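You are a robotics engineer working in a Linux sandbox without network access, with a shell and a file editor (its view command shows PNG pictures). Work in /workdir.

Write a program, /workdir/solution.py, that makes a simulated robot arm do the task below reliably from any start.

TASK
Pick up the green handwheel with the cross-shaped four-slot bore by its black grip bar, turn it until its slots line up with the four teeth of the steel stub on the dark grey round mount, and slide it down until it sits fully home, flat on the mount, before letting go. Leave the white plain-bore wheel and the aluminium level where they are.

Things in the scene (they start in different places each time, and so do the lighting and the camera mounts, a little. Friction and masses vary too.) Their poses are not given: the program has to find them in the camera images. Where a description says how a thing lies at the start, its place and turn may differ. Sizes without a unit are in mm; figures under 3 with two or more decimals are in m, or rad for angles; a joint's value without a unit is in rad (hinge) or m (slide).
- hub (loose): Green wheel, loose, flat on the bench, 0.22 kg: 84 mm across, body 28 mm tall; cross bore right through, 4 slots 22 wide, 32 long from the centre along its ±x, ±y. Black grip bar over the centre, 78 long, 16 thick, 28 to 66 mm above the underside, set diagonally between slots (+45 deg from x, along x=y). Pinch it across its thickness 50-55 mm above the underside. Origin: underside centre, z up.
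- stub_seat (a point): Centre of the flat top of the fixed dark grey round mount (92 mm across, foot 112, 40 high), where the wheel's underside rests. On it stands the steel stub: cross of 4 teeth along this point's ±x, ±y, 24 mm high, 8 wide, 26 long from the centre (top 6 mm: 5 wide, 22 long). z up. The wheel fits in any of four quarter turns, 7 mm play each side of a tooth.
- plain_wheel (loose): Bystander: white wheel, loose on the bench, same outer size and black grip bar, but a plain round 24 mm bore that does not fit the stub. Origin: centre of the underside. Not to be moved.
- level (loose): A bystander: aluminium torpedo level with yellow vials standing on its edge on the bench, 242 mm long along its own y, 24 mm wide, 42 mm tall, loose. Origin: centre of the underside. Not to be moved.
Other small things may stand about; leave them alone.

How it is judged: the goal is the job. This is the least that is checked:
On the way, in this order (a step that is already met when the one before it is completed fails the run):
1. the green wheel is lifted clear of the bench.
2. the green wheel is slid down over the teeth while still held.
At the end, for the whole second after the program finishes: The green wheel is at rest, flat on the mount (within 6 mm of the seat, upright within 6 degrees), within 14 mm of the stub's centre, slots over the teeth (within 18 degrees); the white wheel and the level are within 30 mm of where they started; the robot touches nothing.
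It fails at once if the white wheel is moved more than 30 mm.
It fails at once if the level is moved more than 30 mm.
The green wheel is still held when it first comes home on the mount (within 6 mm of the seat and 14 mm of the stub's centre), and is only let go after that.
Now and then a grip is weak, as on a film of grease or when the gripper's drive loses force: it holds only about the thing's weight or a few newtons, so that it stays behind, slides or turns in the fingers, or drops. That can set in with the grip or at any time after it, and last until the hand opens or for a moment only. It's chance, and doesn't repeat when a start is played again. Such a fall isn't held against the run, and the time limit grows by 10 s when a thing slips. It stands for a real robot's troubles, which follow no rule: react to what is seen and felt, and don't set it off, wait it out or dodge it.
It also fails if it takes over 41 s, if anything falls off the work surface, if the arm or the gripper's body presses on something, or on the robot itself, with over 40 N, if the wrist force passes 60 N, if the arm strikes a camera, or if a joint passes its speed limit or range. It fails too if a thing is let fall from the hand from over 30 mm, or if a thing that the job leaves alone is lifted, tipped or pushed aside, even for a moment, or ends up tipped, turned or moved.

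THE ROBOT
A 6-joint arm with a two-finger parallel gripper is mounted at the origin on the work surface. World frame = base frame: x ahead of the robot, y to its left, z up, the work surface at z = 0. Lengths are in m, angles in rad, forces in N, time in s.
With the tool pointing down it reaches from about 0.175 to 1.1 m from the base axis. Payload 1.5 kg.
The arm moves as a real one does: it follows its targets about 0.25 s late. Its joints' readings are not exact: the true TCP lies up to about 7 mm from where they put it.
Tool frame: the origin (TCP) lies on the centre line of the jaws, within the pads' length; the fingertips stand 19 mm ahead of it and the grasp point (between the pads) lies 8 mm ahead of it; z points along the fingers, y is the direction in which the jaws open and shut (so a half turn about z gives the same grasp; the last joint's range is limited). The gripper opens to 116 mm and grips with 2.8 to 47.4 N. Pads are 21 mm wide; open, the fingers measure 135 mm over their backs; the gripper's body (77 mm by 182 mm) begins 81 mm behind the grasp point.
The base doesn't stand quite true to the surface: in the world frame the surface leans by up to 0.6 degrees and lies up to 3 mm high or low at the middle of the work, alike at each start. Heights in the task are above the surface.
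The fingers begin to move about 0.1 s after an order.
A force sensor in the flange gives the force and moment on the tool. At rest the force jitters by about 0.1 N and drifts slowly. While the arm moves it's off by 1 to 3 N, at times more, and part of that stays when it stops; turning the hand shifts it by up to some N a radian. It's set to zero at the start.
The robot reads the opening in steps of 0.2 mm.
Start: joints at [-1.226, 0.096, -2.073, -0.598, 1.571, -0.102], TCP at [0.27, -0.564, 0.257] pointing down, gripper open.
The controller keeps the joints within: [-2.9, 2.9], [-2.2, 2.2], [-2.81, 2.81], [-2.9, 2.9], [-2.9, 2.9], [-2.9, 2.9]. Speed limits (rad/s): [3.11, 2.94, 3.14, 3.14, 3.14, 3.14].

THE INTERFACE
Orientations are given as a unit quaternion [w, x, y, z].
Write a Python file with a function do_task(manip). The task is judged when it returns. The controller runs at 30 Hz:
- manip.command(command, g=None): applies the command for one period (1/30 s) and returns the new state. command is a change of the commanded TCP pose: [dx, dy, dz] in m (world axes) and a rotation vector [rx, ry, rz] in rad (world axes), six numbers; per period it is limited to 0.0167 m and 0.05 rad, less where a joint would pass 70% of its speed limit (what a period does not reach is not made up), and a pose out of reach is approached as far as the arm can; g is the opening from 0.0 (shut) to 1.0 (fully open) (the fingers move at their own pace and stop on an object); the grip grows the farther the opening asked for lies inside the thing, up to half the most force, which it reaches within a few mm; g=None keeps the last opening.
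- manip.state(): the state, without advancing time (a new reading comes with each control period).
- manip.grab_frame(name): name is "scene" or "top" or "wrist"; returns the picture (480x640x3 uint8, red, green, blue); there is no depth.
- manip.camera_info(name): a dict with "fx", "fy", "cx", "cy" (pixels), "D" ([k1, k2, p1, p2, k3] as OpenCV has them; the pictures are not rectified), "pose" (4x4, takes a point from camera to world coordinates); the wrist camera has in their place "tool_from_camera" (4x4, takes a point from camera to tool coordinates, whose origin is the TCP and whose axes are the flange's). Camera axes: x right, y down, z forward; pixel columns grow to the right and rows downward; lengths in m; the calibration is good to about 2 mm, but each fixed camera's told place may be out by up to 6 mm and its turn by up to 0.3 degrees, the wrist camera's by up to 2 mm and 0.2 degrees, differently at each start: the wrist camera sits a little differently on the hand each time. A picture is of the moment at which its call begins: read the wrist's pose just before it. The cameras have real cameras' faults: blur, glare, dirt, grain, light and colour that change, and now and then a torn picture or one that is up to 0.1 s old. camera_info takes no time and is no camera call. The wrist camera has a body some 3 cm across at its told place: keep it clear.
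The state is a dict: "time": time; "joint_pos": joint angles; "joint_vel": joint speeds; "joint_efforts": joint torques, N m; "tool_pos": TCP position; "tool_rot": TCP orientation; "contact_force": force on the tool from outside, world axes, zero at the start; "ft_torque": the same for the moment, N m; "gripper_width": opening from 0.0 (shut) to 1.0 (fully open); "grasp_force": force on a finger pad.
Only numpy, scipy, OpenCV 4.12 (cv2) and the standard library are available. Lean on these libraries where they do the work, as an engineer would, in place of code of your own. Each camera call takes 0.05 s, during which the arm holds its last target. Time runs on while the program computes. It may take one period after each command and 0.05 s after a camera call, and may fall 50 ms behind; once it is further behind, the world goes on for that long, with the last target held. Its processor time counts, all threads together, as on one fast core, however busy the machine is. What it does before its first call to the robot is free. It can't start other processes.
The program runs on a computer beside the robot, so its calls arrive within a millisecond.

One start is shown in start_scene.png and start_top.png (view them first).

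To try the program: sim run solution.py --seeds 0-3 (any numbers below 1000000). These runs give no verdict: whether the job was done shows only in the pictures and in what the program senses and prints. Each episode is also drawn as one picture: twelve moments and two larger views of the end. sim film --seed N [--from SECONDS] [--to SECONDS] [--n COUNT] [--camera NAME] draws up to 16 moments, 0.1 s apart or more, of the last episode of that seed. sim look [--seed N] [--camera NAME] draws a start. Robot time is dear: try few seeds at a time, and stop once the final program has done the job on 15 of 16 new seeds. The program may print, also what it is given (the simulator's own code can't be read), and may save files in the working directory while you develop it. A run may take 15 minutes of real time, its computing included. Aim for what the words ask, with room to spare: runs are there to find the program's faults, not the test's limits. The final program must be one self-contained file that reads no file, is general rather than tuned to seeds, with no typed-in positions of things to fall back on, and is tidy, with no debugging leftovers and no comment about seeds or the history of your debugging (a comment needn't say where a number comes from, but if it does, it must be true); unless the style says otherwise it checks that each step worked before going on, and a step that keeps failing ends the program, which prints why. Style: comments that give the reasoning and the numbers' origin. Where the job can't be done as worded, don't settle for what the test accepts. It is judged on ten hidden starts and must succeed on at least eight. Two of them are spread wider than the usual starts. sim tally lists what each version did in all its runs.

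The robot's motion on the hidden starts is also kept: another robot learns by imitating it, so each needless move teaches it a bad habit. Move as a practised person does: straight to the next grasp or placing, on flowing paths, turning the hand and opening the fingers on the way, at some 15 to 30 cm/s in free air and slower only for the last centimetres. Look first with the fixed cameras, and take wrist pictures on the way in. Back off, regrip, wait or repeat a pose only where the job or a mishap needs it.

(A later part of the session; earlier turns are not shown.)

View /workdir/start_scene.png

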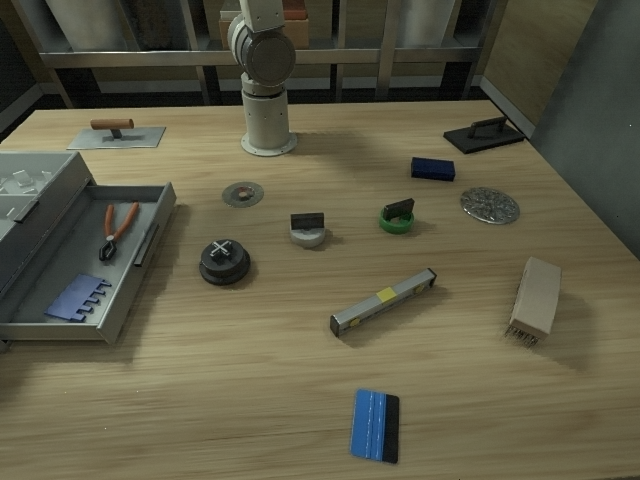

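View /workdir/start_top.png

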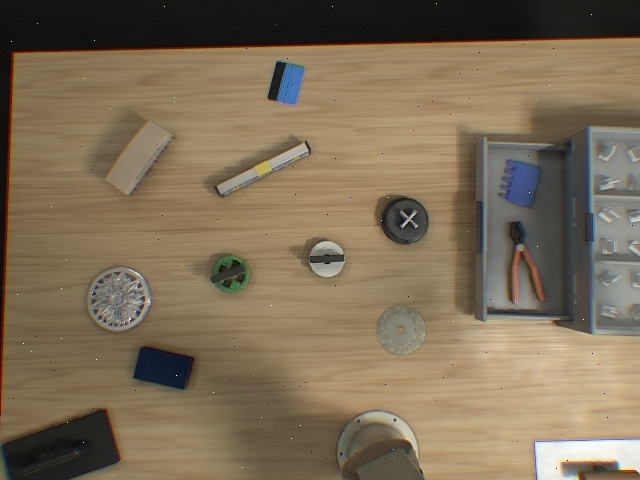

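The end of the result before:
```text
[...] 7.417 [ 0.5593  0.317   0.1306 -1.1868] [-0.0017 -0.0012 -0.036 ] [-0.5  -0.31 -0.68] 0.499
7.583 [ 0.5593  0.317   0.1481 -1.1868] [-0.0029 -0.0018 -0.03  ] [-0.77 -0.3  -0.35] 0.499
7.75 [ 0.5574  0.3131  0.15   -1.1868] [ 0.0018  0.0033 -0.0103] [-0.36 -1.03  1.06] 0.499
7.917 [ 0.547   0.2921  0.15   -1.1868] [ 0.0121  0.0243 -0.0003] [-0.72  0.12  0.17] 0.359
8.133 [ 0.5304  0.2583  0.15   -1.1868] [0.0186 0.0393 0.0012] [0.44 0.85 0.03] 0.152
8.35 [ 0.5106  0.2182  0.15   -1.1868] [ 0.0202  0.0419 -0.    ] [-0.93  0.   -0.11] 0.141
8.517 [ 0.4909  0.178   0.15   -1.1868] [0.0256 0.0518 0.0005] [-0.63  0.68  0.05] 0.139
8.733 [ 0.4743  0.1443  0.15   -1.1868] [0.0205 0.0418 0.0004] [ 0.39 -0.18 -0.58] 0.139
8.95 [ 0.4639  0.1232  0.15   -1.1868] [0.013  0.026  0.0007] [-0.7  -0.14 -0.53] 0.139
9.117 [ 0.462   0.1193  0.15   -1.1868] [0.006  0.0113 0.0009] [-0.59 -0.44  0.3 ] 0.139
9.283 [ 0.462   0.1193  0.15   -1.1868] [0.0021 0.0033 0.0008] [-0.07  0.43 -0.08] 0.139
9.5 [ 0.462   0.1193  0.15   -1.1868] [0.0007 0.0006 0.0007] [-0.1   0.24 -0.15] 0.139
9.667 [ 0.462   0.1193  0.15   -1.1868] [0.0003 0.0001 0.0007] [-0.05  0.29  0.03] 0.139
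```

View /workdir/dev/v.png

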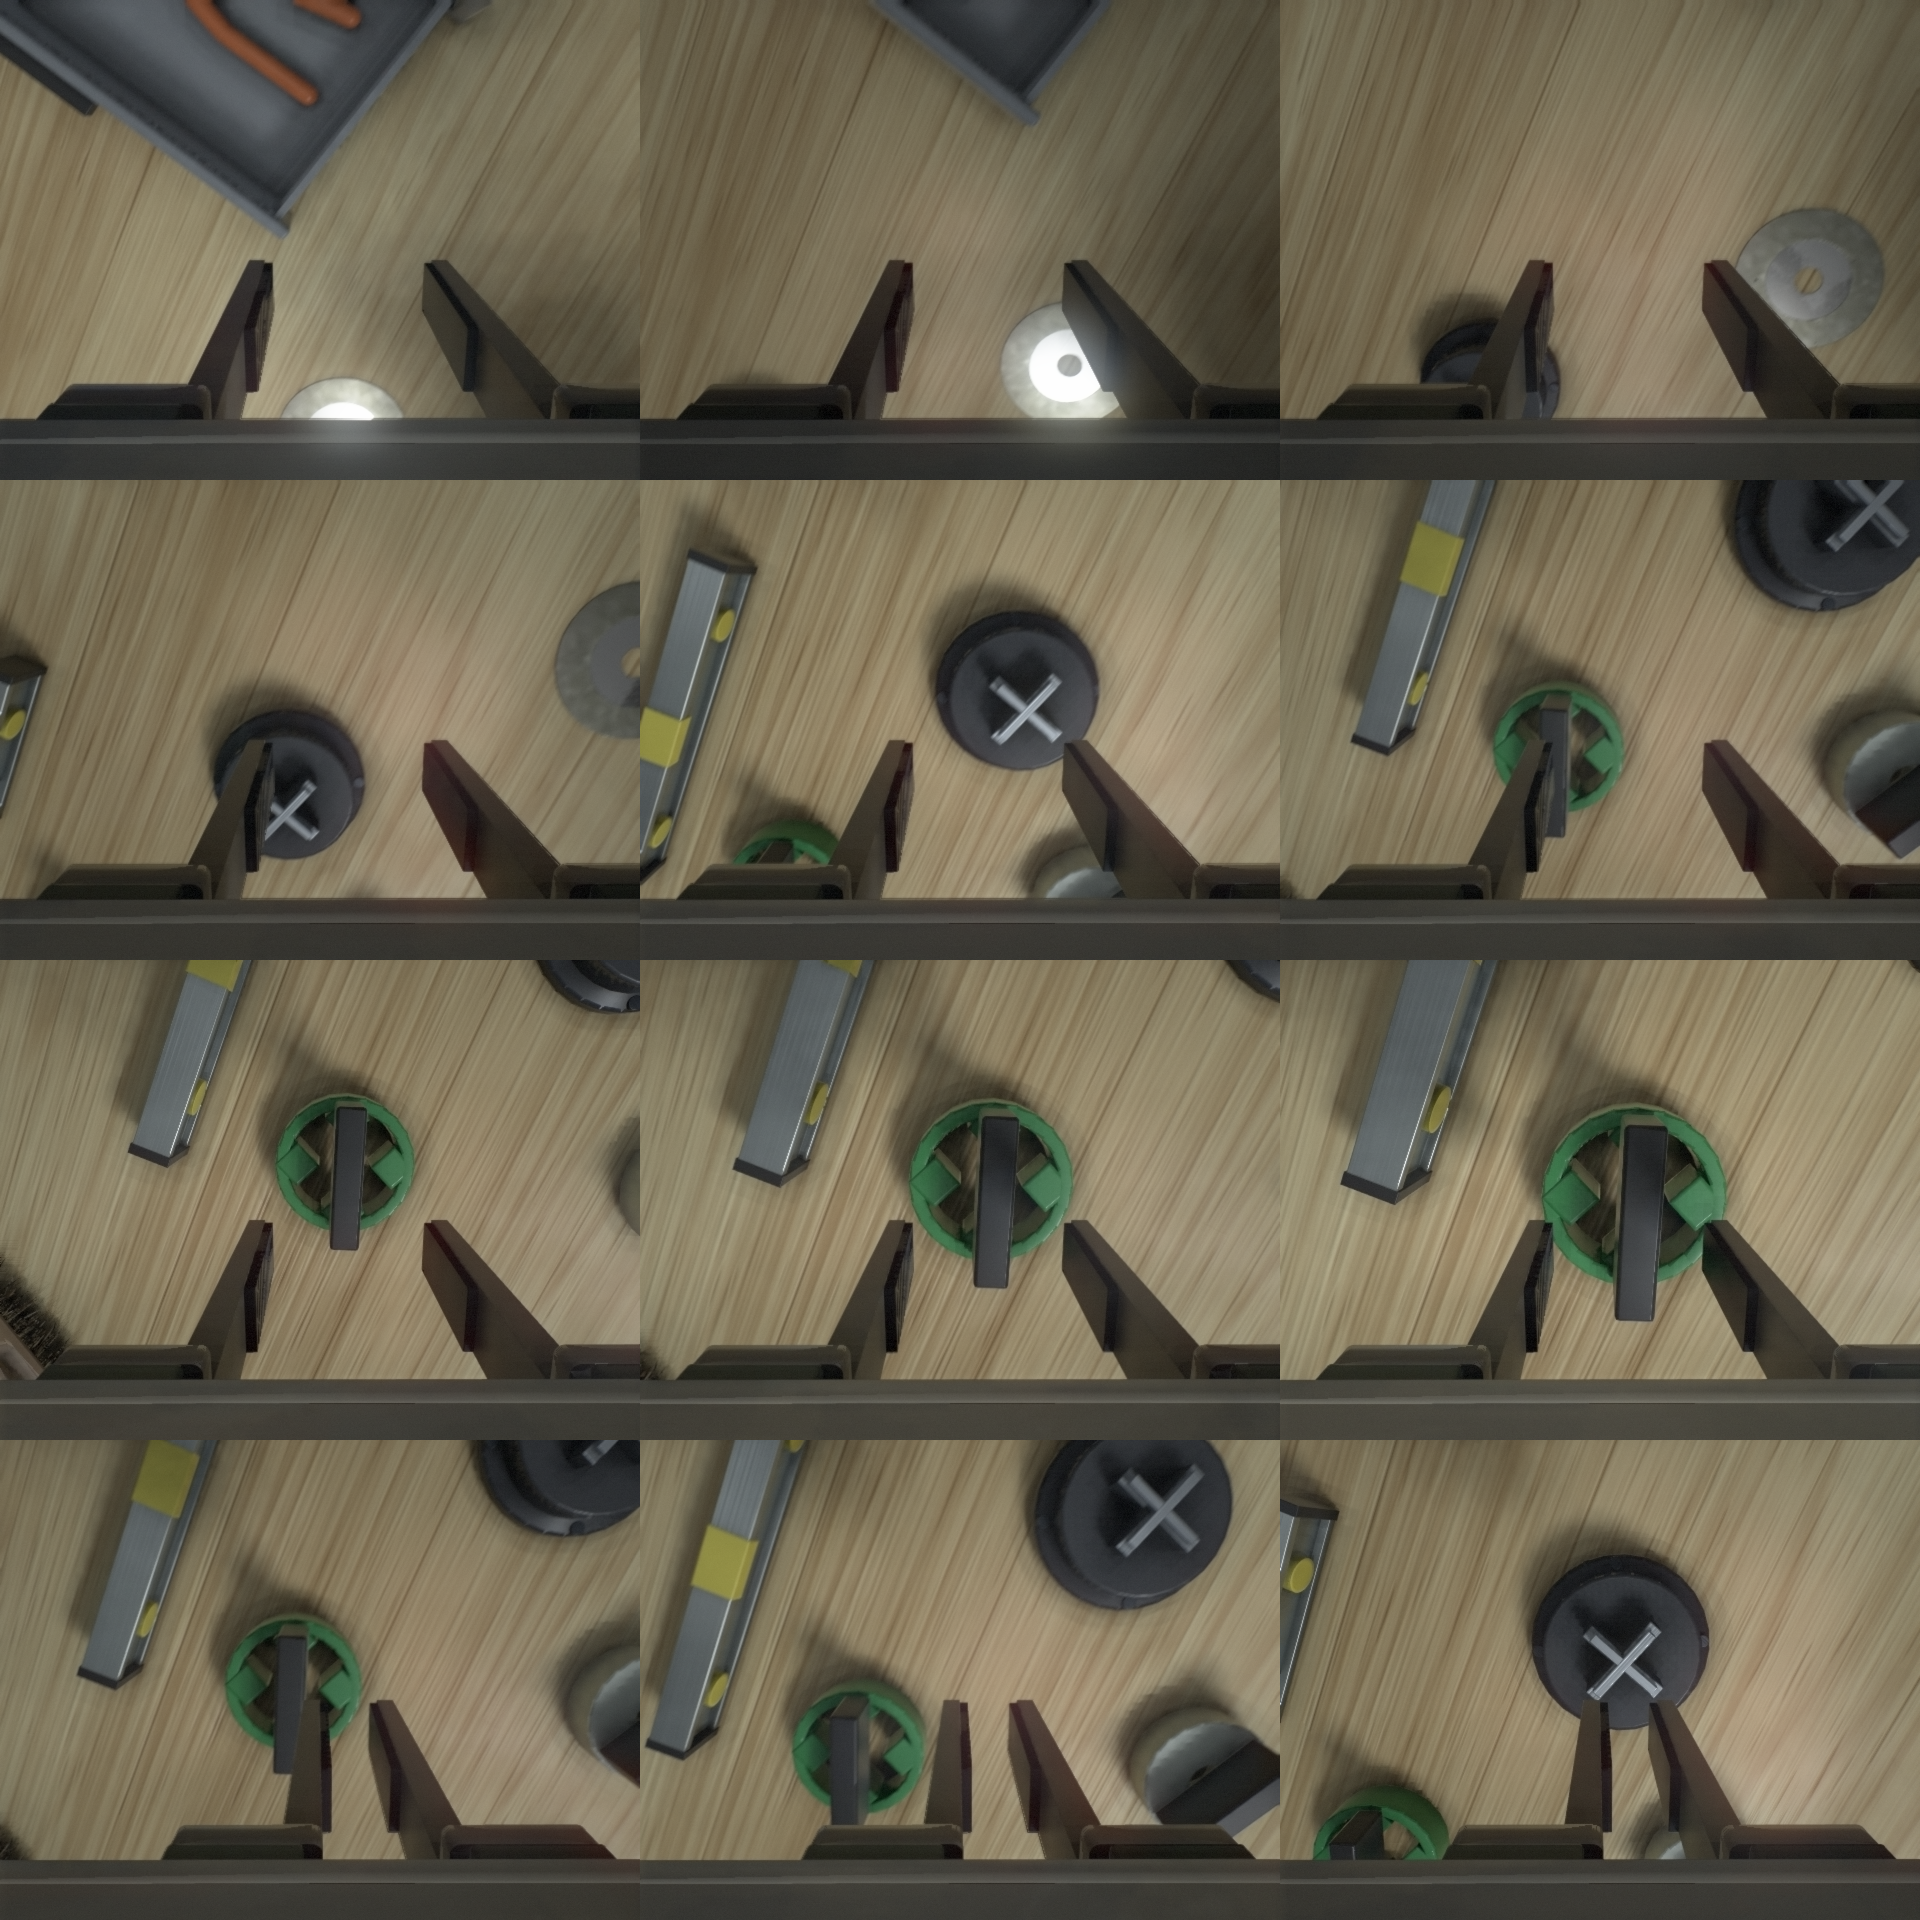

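```bash
cd /workdir; cat > dev/reg.py <<'E'
import pickle,glob,cv2,numpy as np
from scipy.optimize import least_squares
from scipy.spatial.transform import Rotation as Rot
ref=pickle.load(open(glob.glob('dev/probe_0*')[0],'rb'))
LM={'top':[(289,91,28),(157,365,36),(116,295,38),(393,337,30),(85,425,28),(366,435,38),(30,56,16)],
    'scene':[(391,406,42),(431,151,28),(241,184,26),(480,115,36),(107,126,40),(264,125,30),(490,186,32)]}
def f(im):
    g=np.log(cv2.GaussianBlur(cv2.medianBlur(im,3).astype('f4'),(0,0),1.3)+20)
    m=np.sqrt((cv2.Sobel(g,5,1,0)**2+cv2.Sobel(g,5,0,1)**2).sum(2));return cv2.GaussianBlur(np.sqrt(m),(0,0),1)
out={}
for c in LM:
    info=ref[c+'_info'];T=info['pose'];F=f(ref[c][0]);uv=np.array(LM[c])[:,:2]
    r=np.c_[(uv[:,0]-info['cx'])/info['fx'],(uv[:,1]-info['cy'])/info['fy'],np.ones(len(uv))]@T[:3,:3].T
    P=T[:3,3]+r*((0.01-T[2,3])/r[:,2])[:,None]
    for s in range(60):
        im=cv2.imread(f'dev/look_{c}_{s}.png')[:,:,::-1].copy();G=cv2.copyMakeBorder(f(im),100,100,100,100,cv2.BORDER_REPLICATE);B=[]
        for u,v,h in LM[c]:
            m=cv2.matchTemplate(G[v+100-h-45:v+100+h+45,u+100-h-45:u+100+h+45],F[v-h:v+h,u-h:u+h],cv2.TM_CCOEFF_NORMED);l=cv2.minMaxLoc(m)[3];B.append((u+l[0]-45,v+l[1]-45))
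        B=np.array(B)
        def M(x):
            A=T.copy();A[:3,:3]=Rot.from_rotvec(x[:3]).as_matrix()@T[:3,:3];A[:3,3]+=x[3:];return A
        def res(x):
            A=M(x);q=(P-A[:3,3])@A[:3,:3];return np.r_[(q[:,:2]/q[:,2:]*info['fx']+[info['cx'],info['cy']]-B).ravel(),x[3:]/.02]
        x=least_squares(res,np.zeros(6),loss='soft_l1').x;x=least_squares(res,x,loss='cauchy').x
        out[s,c]=(im,dict(info,pose=M(x)));print(s,np.median(abs(res(x))).round(1),end='; ')
pickle.dump(out,open('dev/looks.pkl','wb'))
d=pickle.load(open('dev/rec.pkl','rb'));fr=d['fr']
z=lambda i,x,y:cv2.resize(fr[i][1][y-120:y+120,x-120:x+120],None,fx=4,fy=4,interpolation=cv2.INTER_CUBIC)
cv2.imwrite('dev/v.png',(255*(np.vstack([np.hstack([z(19,355,245),z(22,220,310)]),np.hstack([z(-1,340,205),z(22,495,120)])])/255.)**.6).astype('u1')[:,:,::-1])
E
python3 dev/reg.py
```

View /workdir/dev/v.png

```text
0 0.0; 1 0.4; 2 0.3; 3 0.4; 4 0.2; 5 0.1; 6 0.1; 7 0.3; 8 0.4; 9 0.2; 10 0.3; 11 0.3; 12 0.3; 13 0.3; 14 0.5; 15 0.3; 16 0.2; 17 0.3; 18 0.3; 19 0.3; 20 0.6; 21 0.3; 22 0.4; 23 0.2; 24 0.5; 25 0.5; 26 0.3; 27 0.4; 28 0.3; 29 0.4; 30 0.4; 31 0.5; 32 0.2; 33 0.2; 34 0.3; 35 0.3; 36 0.4; 37 0.3; 38 0.3; 39 0.2; 40 0.3; 41 0.5; 42 0.3; 43 0.3; 44 0.4; 45 0.4; 46 0.4; 47 0.4; 48 0.2; 49 0.2; 50 0.3; 51 0.2; 52 0.4; 53 0.2; 54 0.3; 55 0.2; 56 0.4; 57 0.4; 58 0.4; 59 0.1; 0 0.0; 1 0.3; 2 0.7; 3 0.2; 4 0.6; 5 0.3; 6 0.4; 7 0.3; 8 0.3; 9 0.3; 10 0.3; 11 0.5; 12 0.2; 13 0.3; 14 0.3; 15 0.4; 16 0.3; 17 0.3; 18 0.2; 19 0.4; 20 0.6; 21 0.3; 22 0.3; 23 0.4; 24 0.3; 25 0.3; 26 0.3; 27 0.3; 28 0.3; 29 0.3; 30 0.2; 31 0.3; 32 0.2; 33 0.2; 34 0.3; 35 0.4; 36 0.6; 37 0.3; 38 0.3; 39 0.2; 40 0.4; 41 0.6; 42 0.5; 43 0.2; 44 0.3; 45 0.3; 46 0.5; 47 0.3; 48 0.4; 49 0.9; 50 0.4; 51 0.4; 52 0.2; 53 0.7; 54 0.5; 55 0.5; 56 0.3; 57 0.5; 58 0.6; 59 0.3;
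```

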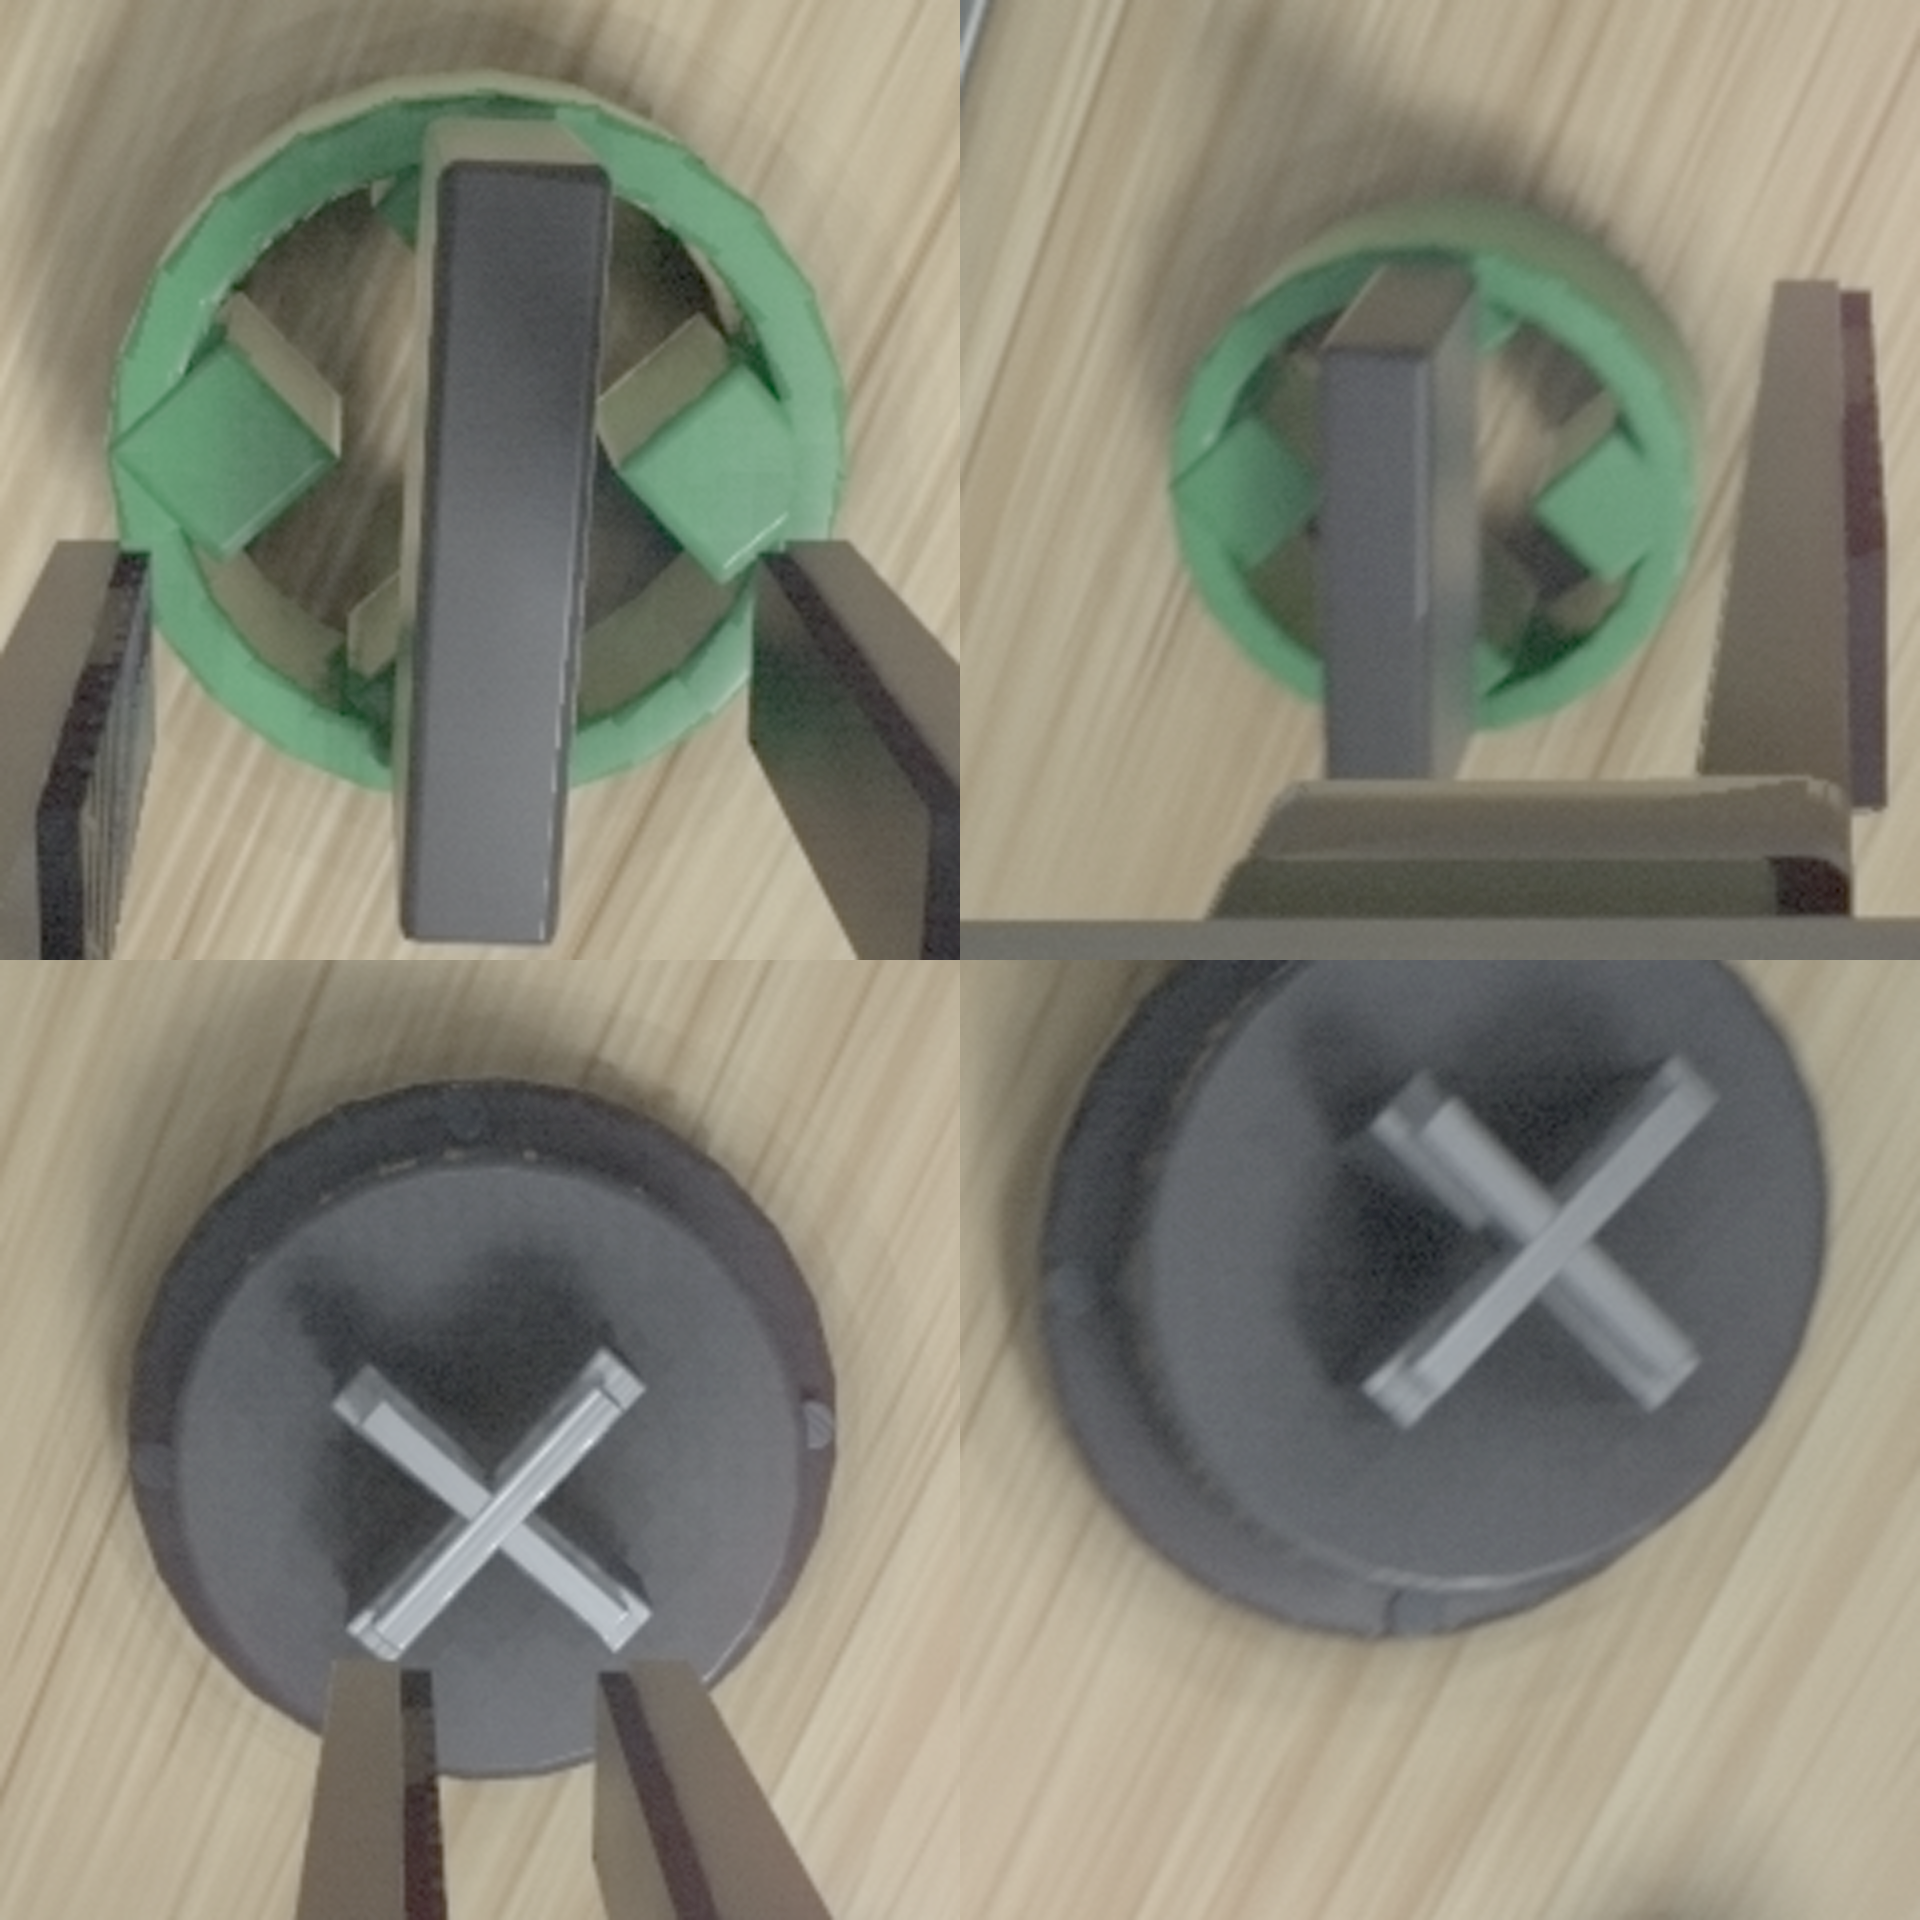

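```bash
cd /workdir; cat > dev/vision.py <<'E'
"""Pick up the green handwheel and slide it home over the teeth of the stub.

The two fixed cameras find the wheel and the mount to about a centimetre. The bore has only
7 mm of play, so the wrist camera refines both on the way in, and also measures how the wheel
sits in the fingers. Stub and held wheel are then known through the same camera, and most of
its calibration error and of the arm's own error cancels. The last millimetres go by touch.

Lengths are in m, angles in rad. Poses are 4x4 matrices. Small changes of pose and their
covariances are ordered (x, y, z, turn about x, y, z).
"""
import cv2
import numpy as np
from numpy.lib.stride_tricks import sliding_window_view
from scipy.spatial.transform import Rotation

cv2.setNumThreads(1)  # all threads' time counts against the clock, so more gain nothing

MM = 1e-3
DEG = np.pi / 180

# Sizes from the task text. The wheel's frame here has x along the grip bar, so that its
# slots lie at 45 degrees; the mount's frame is the seat's, with x and y along the teeth.
WHEEL_R, WHEEL_H, SLOT_HALF = 42 * MM, 28 * MM, 11 * MM
BAR_HALF_LEN, BAR_HALF_THICK, BAR_TOP = 39 * MM, 8 * MM, 66 * MM
SEAT_R, FOOT_R, SEAT_H, TOOTH_H = 46 * MM, 56 * MM, 40 * MM, 24 * MM
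FULL_OPENING, FINGERTIP, GRASP_POINT = 116 * MM, 19 * MM, 8 * MM
# Sizes the text does not give, read off wrist pictures.
RING_INNER_R, FOOT_H = 34 * MM, 8 * MM
HAND_ROW = 380  # the hand itself fills the wrist picture below this row


# ---------------------------------------------------------------- poses

def pose(position, yaw=0.0, tilt=(0.0, 0.0)):
    """The pose turned by yaw about z and then tipped by a horizontal rotation vector."""
    c, s = np.cos(yaw), np.sin(yaw)
    return nudged(np.array([[c, -s, 0, 0], [s, c, 0, 0], [0, 0, 1, 0], [0, 0, 0, 1.0]]),
                  np.r_[position, tilt, 0.0])


def nudged(T, change):
    """T shifted, and turned about its own origin, by a change given in its parent's axes."""
    out = T.copy()
    out[:3, :3] = cv2.Rodrigues(np.array(change[3:], float))[0] @ T[:3, :3]
    out[:3, 3] += change[:3]
    return out


def difference(T, origin):
    """The change that nudges origin into T."""
    turn = Rotation.from_matrix(T[:3, :3] @ origin[:3, :3].T).as_rotvec()
    return np.r_[T[:3, 3] - origin[:3, 3], turn]


def to_parent(T, points):
    return points @ T[:3, :3].T + T[:3, 3]


def to_local(T, points):
    return (points - T[:3, 3]) @ T[:3, :3]


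def spread(xy, z, tilt, yaw):
    """A covariance from standard deviations in mm (xy, z) and degrees (tilt, yaw)."""
    return np.diag(np.square([xy * MM, xy * MM, z * MM, tilt * DEG, tilt * DEG, yaw * DEG]))


# ---------------------------------------------------------------- edge models
# An edge sample is a row: point (3), direction along the edge (3), picture channel (1).
# The channel is higher on the left of that direction, seen from above.

GREEN, LIGHT, NOT_BLACK = range(3)


def outline(corners, z, channel, step=3 * MM):
    """Edge samples along a polyline at height z."""
    rows = []
    for a, b in zip(np.array(corners[:-1]), np.array(corners[1:])):
        length = np.linalg.norm(b - a)
        n = max(1, round(length / step))
        rows += [[*(a + (b - a) * (i + 0.5) / n), z, *((b - a) / length), 0, channel]
                 for i in range(n)]
    return np.array(rows)


def arc(radius, start, stop, z, channel):
    angles = np.linspace(start, stop, round(abs(stop - start) * radius / (3 * MM)) + 1)
    return outline(radius * np.c_[np.cos(angles), np.sin(angles)], z, channel)


def fourfold(edges, first=0.0):
    """The edges repeated at four quarter turns."""
    turns = [pose((0, 0, 0), first + k * np.pi / 2)[:3, :3].T for k in range(4)]
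    return np.vstack([np.c_[edges[:, :3] @ R, edges[:, 3:6] @ R, edges[:, 6]] for R in turns])


def behind_box(eye, points, low, high):
    """Which points an axis-aligned box hides from the eye (slab test)."""
    ray = points - eye + 1e-12
    a, b = (np.array(low) - eye) / ray, (np.array(high) - eye) / ray
    enter, leave = np.minimum(a, b).max(1), np.maximum(a, b).min(1)
    return (enter < leave) & (enter < 1) & (leave > 0)


def crossing(eye, points, z):
    """Where the sight lines to the points cross height z, as (x, y)."""
    return eye[:2] + (points[:, :2] - eye[:2]) * ((z - eye[2]) / (points[:, 2:] - eye[2]))


def faces(eye, edges):
    """Which samples of a circle about z lie on the side of the wall that the eye sees."""
    return np.einsum("ij,ij->i", edges[:, :2], eye[:2] - edges[:, :2]) > 0


class Wheel:
    """The green top face with its cross bore, and the black bar's top."""
    name = "green wheel"
    radius, face_height = WHEEL_R, WHEEL_H
    yaws = np.arange(0, 180, 6) * DEG  # it looks the same after a half turn

    def __init__(self):
        wall = np.sqrt(RING_INNER_R ** 2 - SLOT_HALF ** 2)
        end = np.arcsin(SLOT_HALF / RING_INNER_R)
        corner = [(SLOT_HALF, wall), (SLOT_HALF, SLOT_HALF), (wall, SLOT_HALF)]
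        bore = np.vstack([outline(corner, WHEEL_H, GREEN),
                          arc(RING_INNER_R, end, -end, WHEEL_H, GREEN)])
        self.face = np.vstack([arc(WHEEL_R, 0, 2 * np.pi, WHEEL_H, GREEN),
                               fourfold(bore, np.pi / 4)])
        x, y = BAR_HALF_LEN, BAR_HALF_THICK
        self.bar = outline([(x, y), (x, -y), (-x, -y), (-x, y), (x, y)], BAR_TOP, NOT_BLACK)

    def edges(self, eye):
        return np.vstack([self.face[~self.behind_bar(eye, self.face[:, :3])], self.bar])

    @staticmethod
    def behind_bar(eye, points):
        x, y = BAR_HALF_LEN + MM, BAR_HALF_THICK + MM
        return behind_box(eye, points, (-x, -y, WHEEL_H), (x, y, BAR_TOP))

    @classmethod
    def hides(cls, eye, points):
        """Which points below the wheel it hides; some show through the slots."""
        outside, through = np.ones((2, len(points)), bool)
        for z in (0, WHEEL_H / 2, WHEEL_H):
            x, y = crossing(eye, points, z).T
            off_slot = np.minimum(abs(x + y), abs(x - y)) / np.sqrt(2)
            outside &= np.hypot(x, y) > WHEEL_R + 2 * MM
            through &= (np.hypot(x, y) < RING_INNER_R - MM) & (off_slot < SLOT_HALF - MM)
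        return ~(outside | through) | cls.behind_bar(eye, points)

    @staticmethod
    def blob(channels):
        return channels[..., GREEN]


class Mount:
    """The dark mount's outline against the bench, and the bright top of the stub."""
    name = "mount"
    radius, face_height = SEAT_R, 0.0
    yaws = np.arange(0, 90, 6) * DEG  # it looks the same after a quarter turn

    def __init__(self):
        self.seat = arc(SEAT_R, 2 * np.pi, 0, 0, LIGHT)
        self.foot = arc(FOOT_R, 2 * np.pi, 0, -SEAT_H, LIGHT)
        # The tooth's tip and its shoulder, 6 mm lower, merge into one bright stroke in a
        # picture, so the model is a tooth halfway between the two in size and height.
        w, l = 3.25 * MM, 24 * MM
        tooth = outline([(w, -w), (l, -w), (l, w), (w, w)], TOOTH_H - 3 * MM, LIGHT, 2 * MM)
        self.stub = fourfold(tooth)

    def edges(self, eye):
        foot = self.foot.copy()
        foot[~faces(eye, foot), 2] += FOOT_H  # on the far side its upper edge is the outline
        foot = foot[np.linalg.norm(crossing(eye, foot[:, :3], 0), axis=1) > SEAT_R]
        beyond = np.linalg.norm(crossing(eye, self.seat[:, :3], FOOT_H - SEAT_H), axis=1)
        return np.vstack([foot, self.seat[beyond > FOOT_R], self.stub])

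    @staticmethod
    def blob(channels):
        return -channels[..., LIGHT]


WHEEL, MOUNT = Wheel(), Mount()


# ---------------------------------------------------------------- pictures

class Camera:
    """A pinhole camera at a pose; hidden(points) tells which points the robot covers."""

    def __init__(self, info, T, hidden=None):
        self.focal = np.array([info["fx"], info["fy"]])
        self.centre = np.array([info["cx"], info["cy"]])
        self.T, self.hidden = T, hidden

    def project(self, points):
        local = to_local(self.T, points)
        return local[:, :2] / np.maximum(local[:, 2:], MM) * self.focal + self.centre

    def sees(self, points):
        u, v = self.project(points).T
        seen = (u > 4) & (u < 635) & (v > 4) & (v < (HAND_ROW if self.hidden else 475))
        return seen & ~self.hidden(points) if self.hidden else seen

    def edges(self, model, T):
        """The model's visible edges: points, pixels, normals, channels; the share visible."""
        edges = model.edges(to_local(T, self.T[:3, 3]))
        seen = self.sees(to_parent(T, edges[:, :3]))
        edges = edges[seen]
        points = to_parent(T, edges[:, :3])
        pixels = self.project(points)
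        along = self.project(to_parent(T, edges[:, :3] + MM * edges[:, 3:6])) - pixels
        normals = along[:, ::-1] * (1, -1) / np.linalg.norm(along, axis=1, keepdims=True)
        return points, pixels, normals, edges[:, 6].astype(int), seen.mean()

    def jacobian(self, points, origin):
        """Pixel motion of the points (n, 2, 6) per change of the pose they belong to."""
        local = to_local(self.T, points)
        depth = local[:, 2, None, None]
        axes = self.T[:3, :3].T
        shift = (axes[:2] - local[:, :2, None] / depth * axes[2]) * self.focal[:, None] / depth
        return np.concatenate([shift, np.cross((points - origin)[:, None], shift)], axis=2)


class Picture:
    """A picture as three channels, scaled by the local brightness so that light matters little."""
    PAD = 64  # border round the gradients, so that a search may run off the picture

    def __init__(self, rgb, info):
        if np.any(info["D"]):
            K = np.array([[info["fx"], 0, info["cx"]], [0, info["fy"], info["cy"]], [0, 0, 1]])
            rgb = cv2.undistort(rgb, K, np.asarray(info["D"]))
        r, g, b = cv2.split(cv2.medianBlur(rgb, 3).astype(np.float32))  # median: dead pixels
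        grey = (r + g + b) / 3
        level = cv2.blur(grey, (61, 61)) + 10
        light = grey / level
        # Wood and blue things both go below zero here; the floor keeps them from making edges.
        green = 3 * np.maximum((g - np.maximum(r, b)) / level, -0.08)
        planes = [cv2.GaussianBlur(p, (5, 5), 0.8) for p in (green, light, light + green)]
        self.channels = cv2.merge(planes)
        self.gradient = np.zeros((3, 480 + 2 * self.PAD, 640 + 2 * self.PAD, 2), np.float32)
        for out, plane in zip(self.gradient[:, self.PAD:-self.PAD, self.PAD:-self.PAD], planes):
            out[:] = cv2.merge([cv2.Sobel(plane, cv2.CV_32F, 1, 0, scale=1 / 8),
                                cv2.Sobel(plane, cv2.CV_32F, 0, 1, scale=1 / 8)])

    @staticmethod
    def agreement(gradient, normals):
        """-1 to 1: how well gradients point along the normals; faint ones (grain) count little."""
        gx, gy = gradient[..., 0], gradient[..., 1]
        return (gx * normals[..., 0] + gy * normals[..., 1]) / np.sqrt(gx * gx + gy * gy + 0.03 ** 2)

    def match(self, camera, model, T, reach):
        """Slide the model sideways by up to reach; return the best agreement and its pose."""
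        points, pixels, normals, channel, share = camera.edges(model, T)
        if share < 0.15:
            return 0.0, T
        J = camera.jacobian(points.mean(0)[None], T[:3, 3])[0, :, :2]
        r = int(min(np.ceil(reach * np.linalg.norm(J, 2)), self.PAD))
        stride = 1 if r <= 12 else 2
        u, v = (np.rint(pixels).astype(int) + self.PAD - r).T
        windows = sliding_window_view(self.gradient, (2 * r + 1, 2 * r + 1, 2), (1, 2, 3))
        near = windows[..., 0, ::stride, ::stride, :][channel, v, u]
        score = self.agreement(near, normals.astype(np.float32)[:, None, None]).mean(0)
        _, best, _, at = cv2.minMaxLoc(score)
        shift = np.linalg.solve(J, np.array(at) * stride - r)
        return best, nudged(T, np.r_[shift, 0, 0, 0, 0])

    def nearest_edges(self, pixels, normals, channel, reach):
        """Along each normal: the offset in pixels of the strongest edge, and its agreement."""
        steps = np.arange(-reach - 1, reach + 2)
        at = pixels[:, None] + steps[:, None] * normals[:, None] + self.PAD
        at[..., 1] += channel[:, None] * self.gradient.shape[1]
        stacked = self.gradient.reshape(-1, *self.gradient.shape[2:])
        gradient = cv2.remap(stacked, at.astype(np.float32), None, cv2.INTER_LINEAR)
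        slope = np.einsum("nsk,nk->ns", gradient, normals)
        n, k = np.arange(len(slope)), slope[:, 1:-1].argmax(1) + 1
        before, peak, after = slope[n, k - 1], slope[n, k], slope[n, k + 1]
        offset = steps[k] + 0.5 * (after - before) / np.maximum(2 * peak - before - after, 1e-6)
        is_peak = (peak >= before) & (peak >= after)
        agreement = np.maximum(self.agreement(gradient[n, k], normals), 0)
        return np.where(is_peak, offset, reach), agreement * is_peak

    def fit(self, camera, model, T, prior, covariance):
        """Pull the model from T onto the picture's edges (robust Gauss-Newton with a prior).

        Returns the pose, its covariance, and the support: 1 if every edge was found in place.
        """
        stiffness = np.linalg.inv(covariance)
        for reach in (6, 4, 3, 2, 2):
            points, pixels, normals, channel, share = camera.edges(model, T)
            if share < 0.15:
                return prior, covariance, 0.0
            offset, agreement = self.nearest_edges(pixels, normals, channel, reach)
            J = np.einsum("nk,nkj->nj", normals, camera.jacobian(points, T[:3, 3]))
            support = agreement / (1 + (offset / reach) ** 2) ** 2
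            # Neighbouring samples err together, so each counts as good to 2 pixels only.
            weighted = J.T * support / 2.0 ** 2
            information = weighted @ J + stiffness
            T = nudged(T, np.linalg.solve(information,
                                          weighted @ offset - stiffness @ difference(T, prior)))
        return T, np.linalg.inv(information), support.mean()

    def blobs(self, camera, model, height, count):
        """Likely places of the model: discs of its size and colour in a map of the bench."""
        cell, low = 5 * MM, np.array([-0.1, -0.9])  # the map covers what the arm can reach ahead
        x, y = np.meshgrid(low[0] + cell * np.arange(240), low[1] + cell * np.arange(360))
        points = np.c_[x.ravel(), y.ravel(), np.full(x.size, height + model.face_height)]
        pixels = camera.project(points).astype(np.float32).reshape(*x.shape, 2)
        plan = cv2.remap(np.ascontiguousarray(model.blob(self.channels)), pixels, None,
                         cv2.INTER_LINEAR, borderMode=cv2.BORDER_REPLICATE)
        plan = cv2.blur(plan, (3, 3))
        r = round(model.radius / cell)
        disc = cv2.getStructuringElement(cv2.MORPH_ELLIPSE, (2 * r + 1, 2 * r + 1))
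        inside = cv2.filter2D(plan, -1, disc / disc.sum())
        around = [np.roll(plan, np.rint(1.7 * r * np.array([np.cos(a), np.sin(a)])).astype(int), (0, 1))
                  for a in np.arange(12) * np.pi / 6]
        # It must stand out nearly all round; a neighbour or a shadow may spoil two directions.
        score = inside - np.partition(around, -3, axis=0)[-3]
        places = []
        for _ in range(count):
            column, row = cv2.minMaxLoc(score)[3]
            places.append(np.array([x[row, column], y[row, column], height]))
            cv2.circle(score, (column, row), 2 * r, -9, -1)
        return places


class Estimate:
    """A thing's pose with its covariance, refined picture by picture (a Kalman filter)."""
    MIN_SUPPORT = 0.4

    def __init__(self, model, T, covariance):
        self.model, self.T, self.covariance = model, T, covariance
        self.sightings = 0

    def update(self, picture, camera, error):
        """Use one picture; error is the covariance of what the camera's pose adds to it."""
        total = self.covariance + error
        reach = 3 * np.sqrt(np.linalg.eigvalsh(total[:2, :2])[-1])
        _, start = picture.match(camera, self.model, self.T, reach)
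        T, fitted, support = picture.fit(camera, self.model, start, self.T, total)
        change = difference(T, self.T)
        self.dbg = (T, support, change @ np.linalg.solve(total, change)) #DBG
        if support < self.MIN_SUPPORT or change @ np.linalg.solve(total, change) > 5 ** 2:
            return False
        gain = self.covariance @ np.linalg.inv(total)
        self.T = nudged(self.T, gain @ change)
        self.covariance = self.covariance - gain @ (total - fitted) @ gain.T
        self.sightings += 1
        return True

    @property
    def doubt(self):
        """The standard deviation of its place, in the worst horizontal direction."""
        return np.sqrt(np.linalg.eigvalsh(self.covariance[:2, :2])[-1])


def find(model, height, views):
    """Search (picture, camera) views for the model standing upright at a height, or None."""
    places = []
    for picture, camera in views:
        for place in picture.blobs(camera, model, height, 2):
            if all(np.linalg.norm(place - other) > 20 * MM for other in places):
                places.append(place)
    # The views must agree on the turn; on the place only as far as their calibration does.
    trials = [[picture.match(camera, model, pose(place, yaw), 20 * MM) for picture, camera in views]
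              for place in places for yaw in model.yaws]
    best = max(trials, key=lambda trial: sum(score for score, _ in trial))
    estimate = Estimate(model, max(best, key=lambda match: match[0])[1], spread(8, 3, 0.4, 6))
    estimate.trials = np.array([[s for s, _ in t] for t in trials]).reshape(len(places), -1, len(views)) #DBG
    estimate.sup = [] #DBG
    for picture, camera in views:
        estimate.update(picture, camera, spread(5, 4, 0.2, 2))
        estimate.sup.append(estimate.dbg) #DBG
    return estimate #if estimate.sightings else None
E
cat > dev/t1.py <<'E'
import sys,pickle,time;sys.path.insert(0,'dev')
from vision import *
L=pickle.load(open('dev/looks.pkl','rb'));tiles=[]
np.set_printoptions(precision=2,suppress=True,linewidth=200)
def tile(im,cam,m,T,h=30,k=3):
    _,px,*_=cam.edges(m,T);c=np.rint(px.mean(0)).astype(int)
    t=cv2.resize(cv2.getRectSubPix(im,(2*h+1,2*h+1),tuple(map(float,c))),None,fx=k,fy=k,interpolation=cv2.INTER_CUBIC)
    for p in (px-c+h+.5)*k: t[int(np.clip(p[1],0,len(t)-1)),int(np.clip(p[0],0,len(t)-1))]=(255,0,0)
    return t
for s in range(60):
    t=time.process_time()
    V=[(Picture(*L[s,c]),Camera(L[s,c][1],L[s,c][1]['pose'])) for c in('top','scene')]
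    t1=time.process_time();row=[];txt=''
    for m,h in((WHEEL,0),(MOUNT,SEAT_H)):
        e=find(m,h,V);tr=e.trials.sum(2);b=tr.max(1).argmax();y=tr[b].argmax()
        txt+=f' | {e.T[:2,3]} m{e.trials[b,y]} 2nd {np.sort(np.r_[0,tr.max(1)])[-2]:.2f} opp {tr[b,(y+len(m.yaws)//2)%len(m.yaws)]:.2f} sup {np.array([x[1] for x in e.sup])} dyaw {difference(e.sup[0][0],e.sup[1][0])[5]/DEG:5.1f}'
        row+=[tile(L[s,c][0],v[1],m,x[0]) for c,v,x in zip(('top','scene'),V,e.sup)]
    print(s,f'{t1-t:.2f} {time.process_time()-t1:.2f}',txt);tiles.append(np.hstack(row))
for k in range(2): cv2.imwrite(f'dev/v{k}.png',np.vstack([np.hstack(tiles[k*30+i*3:k*30+i*3+3]) for i in range(10)])[:,:,::-1])
E
python3 dev/t1.py
```

View /workdir/dev/v0.png

```text
/workdir/dev/t1.py:6: RuntimeWarning: Mean of empty slice.
  _,px,*_=cam.edges(m,T);c=np.rint(px.mean(0)).astype(int)
numpy/_core/_methods.py:136: RuntimeWarning: invalid value encountered in divide
  ret = um.true_divide(
/workdir/dev/t1.py:6: RuntimeWarning: invalid value encountered in cast
  _,px,*_=cam.edges(m,T);c=np.rint(px.mean(0)).astype(int)
bash: 10660 Segmentation fault         python3 dev/t1.py
```

```text
The path /workdir/dev/v0.png does not exist. Please provide a valid path.
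```

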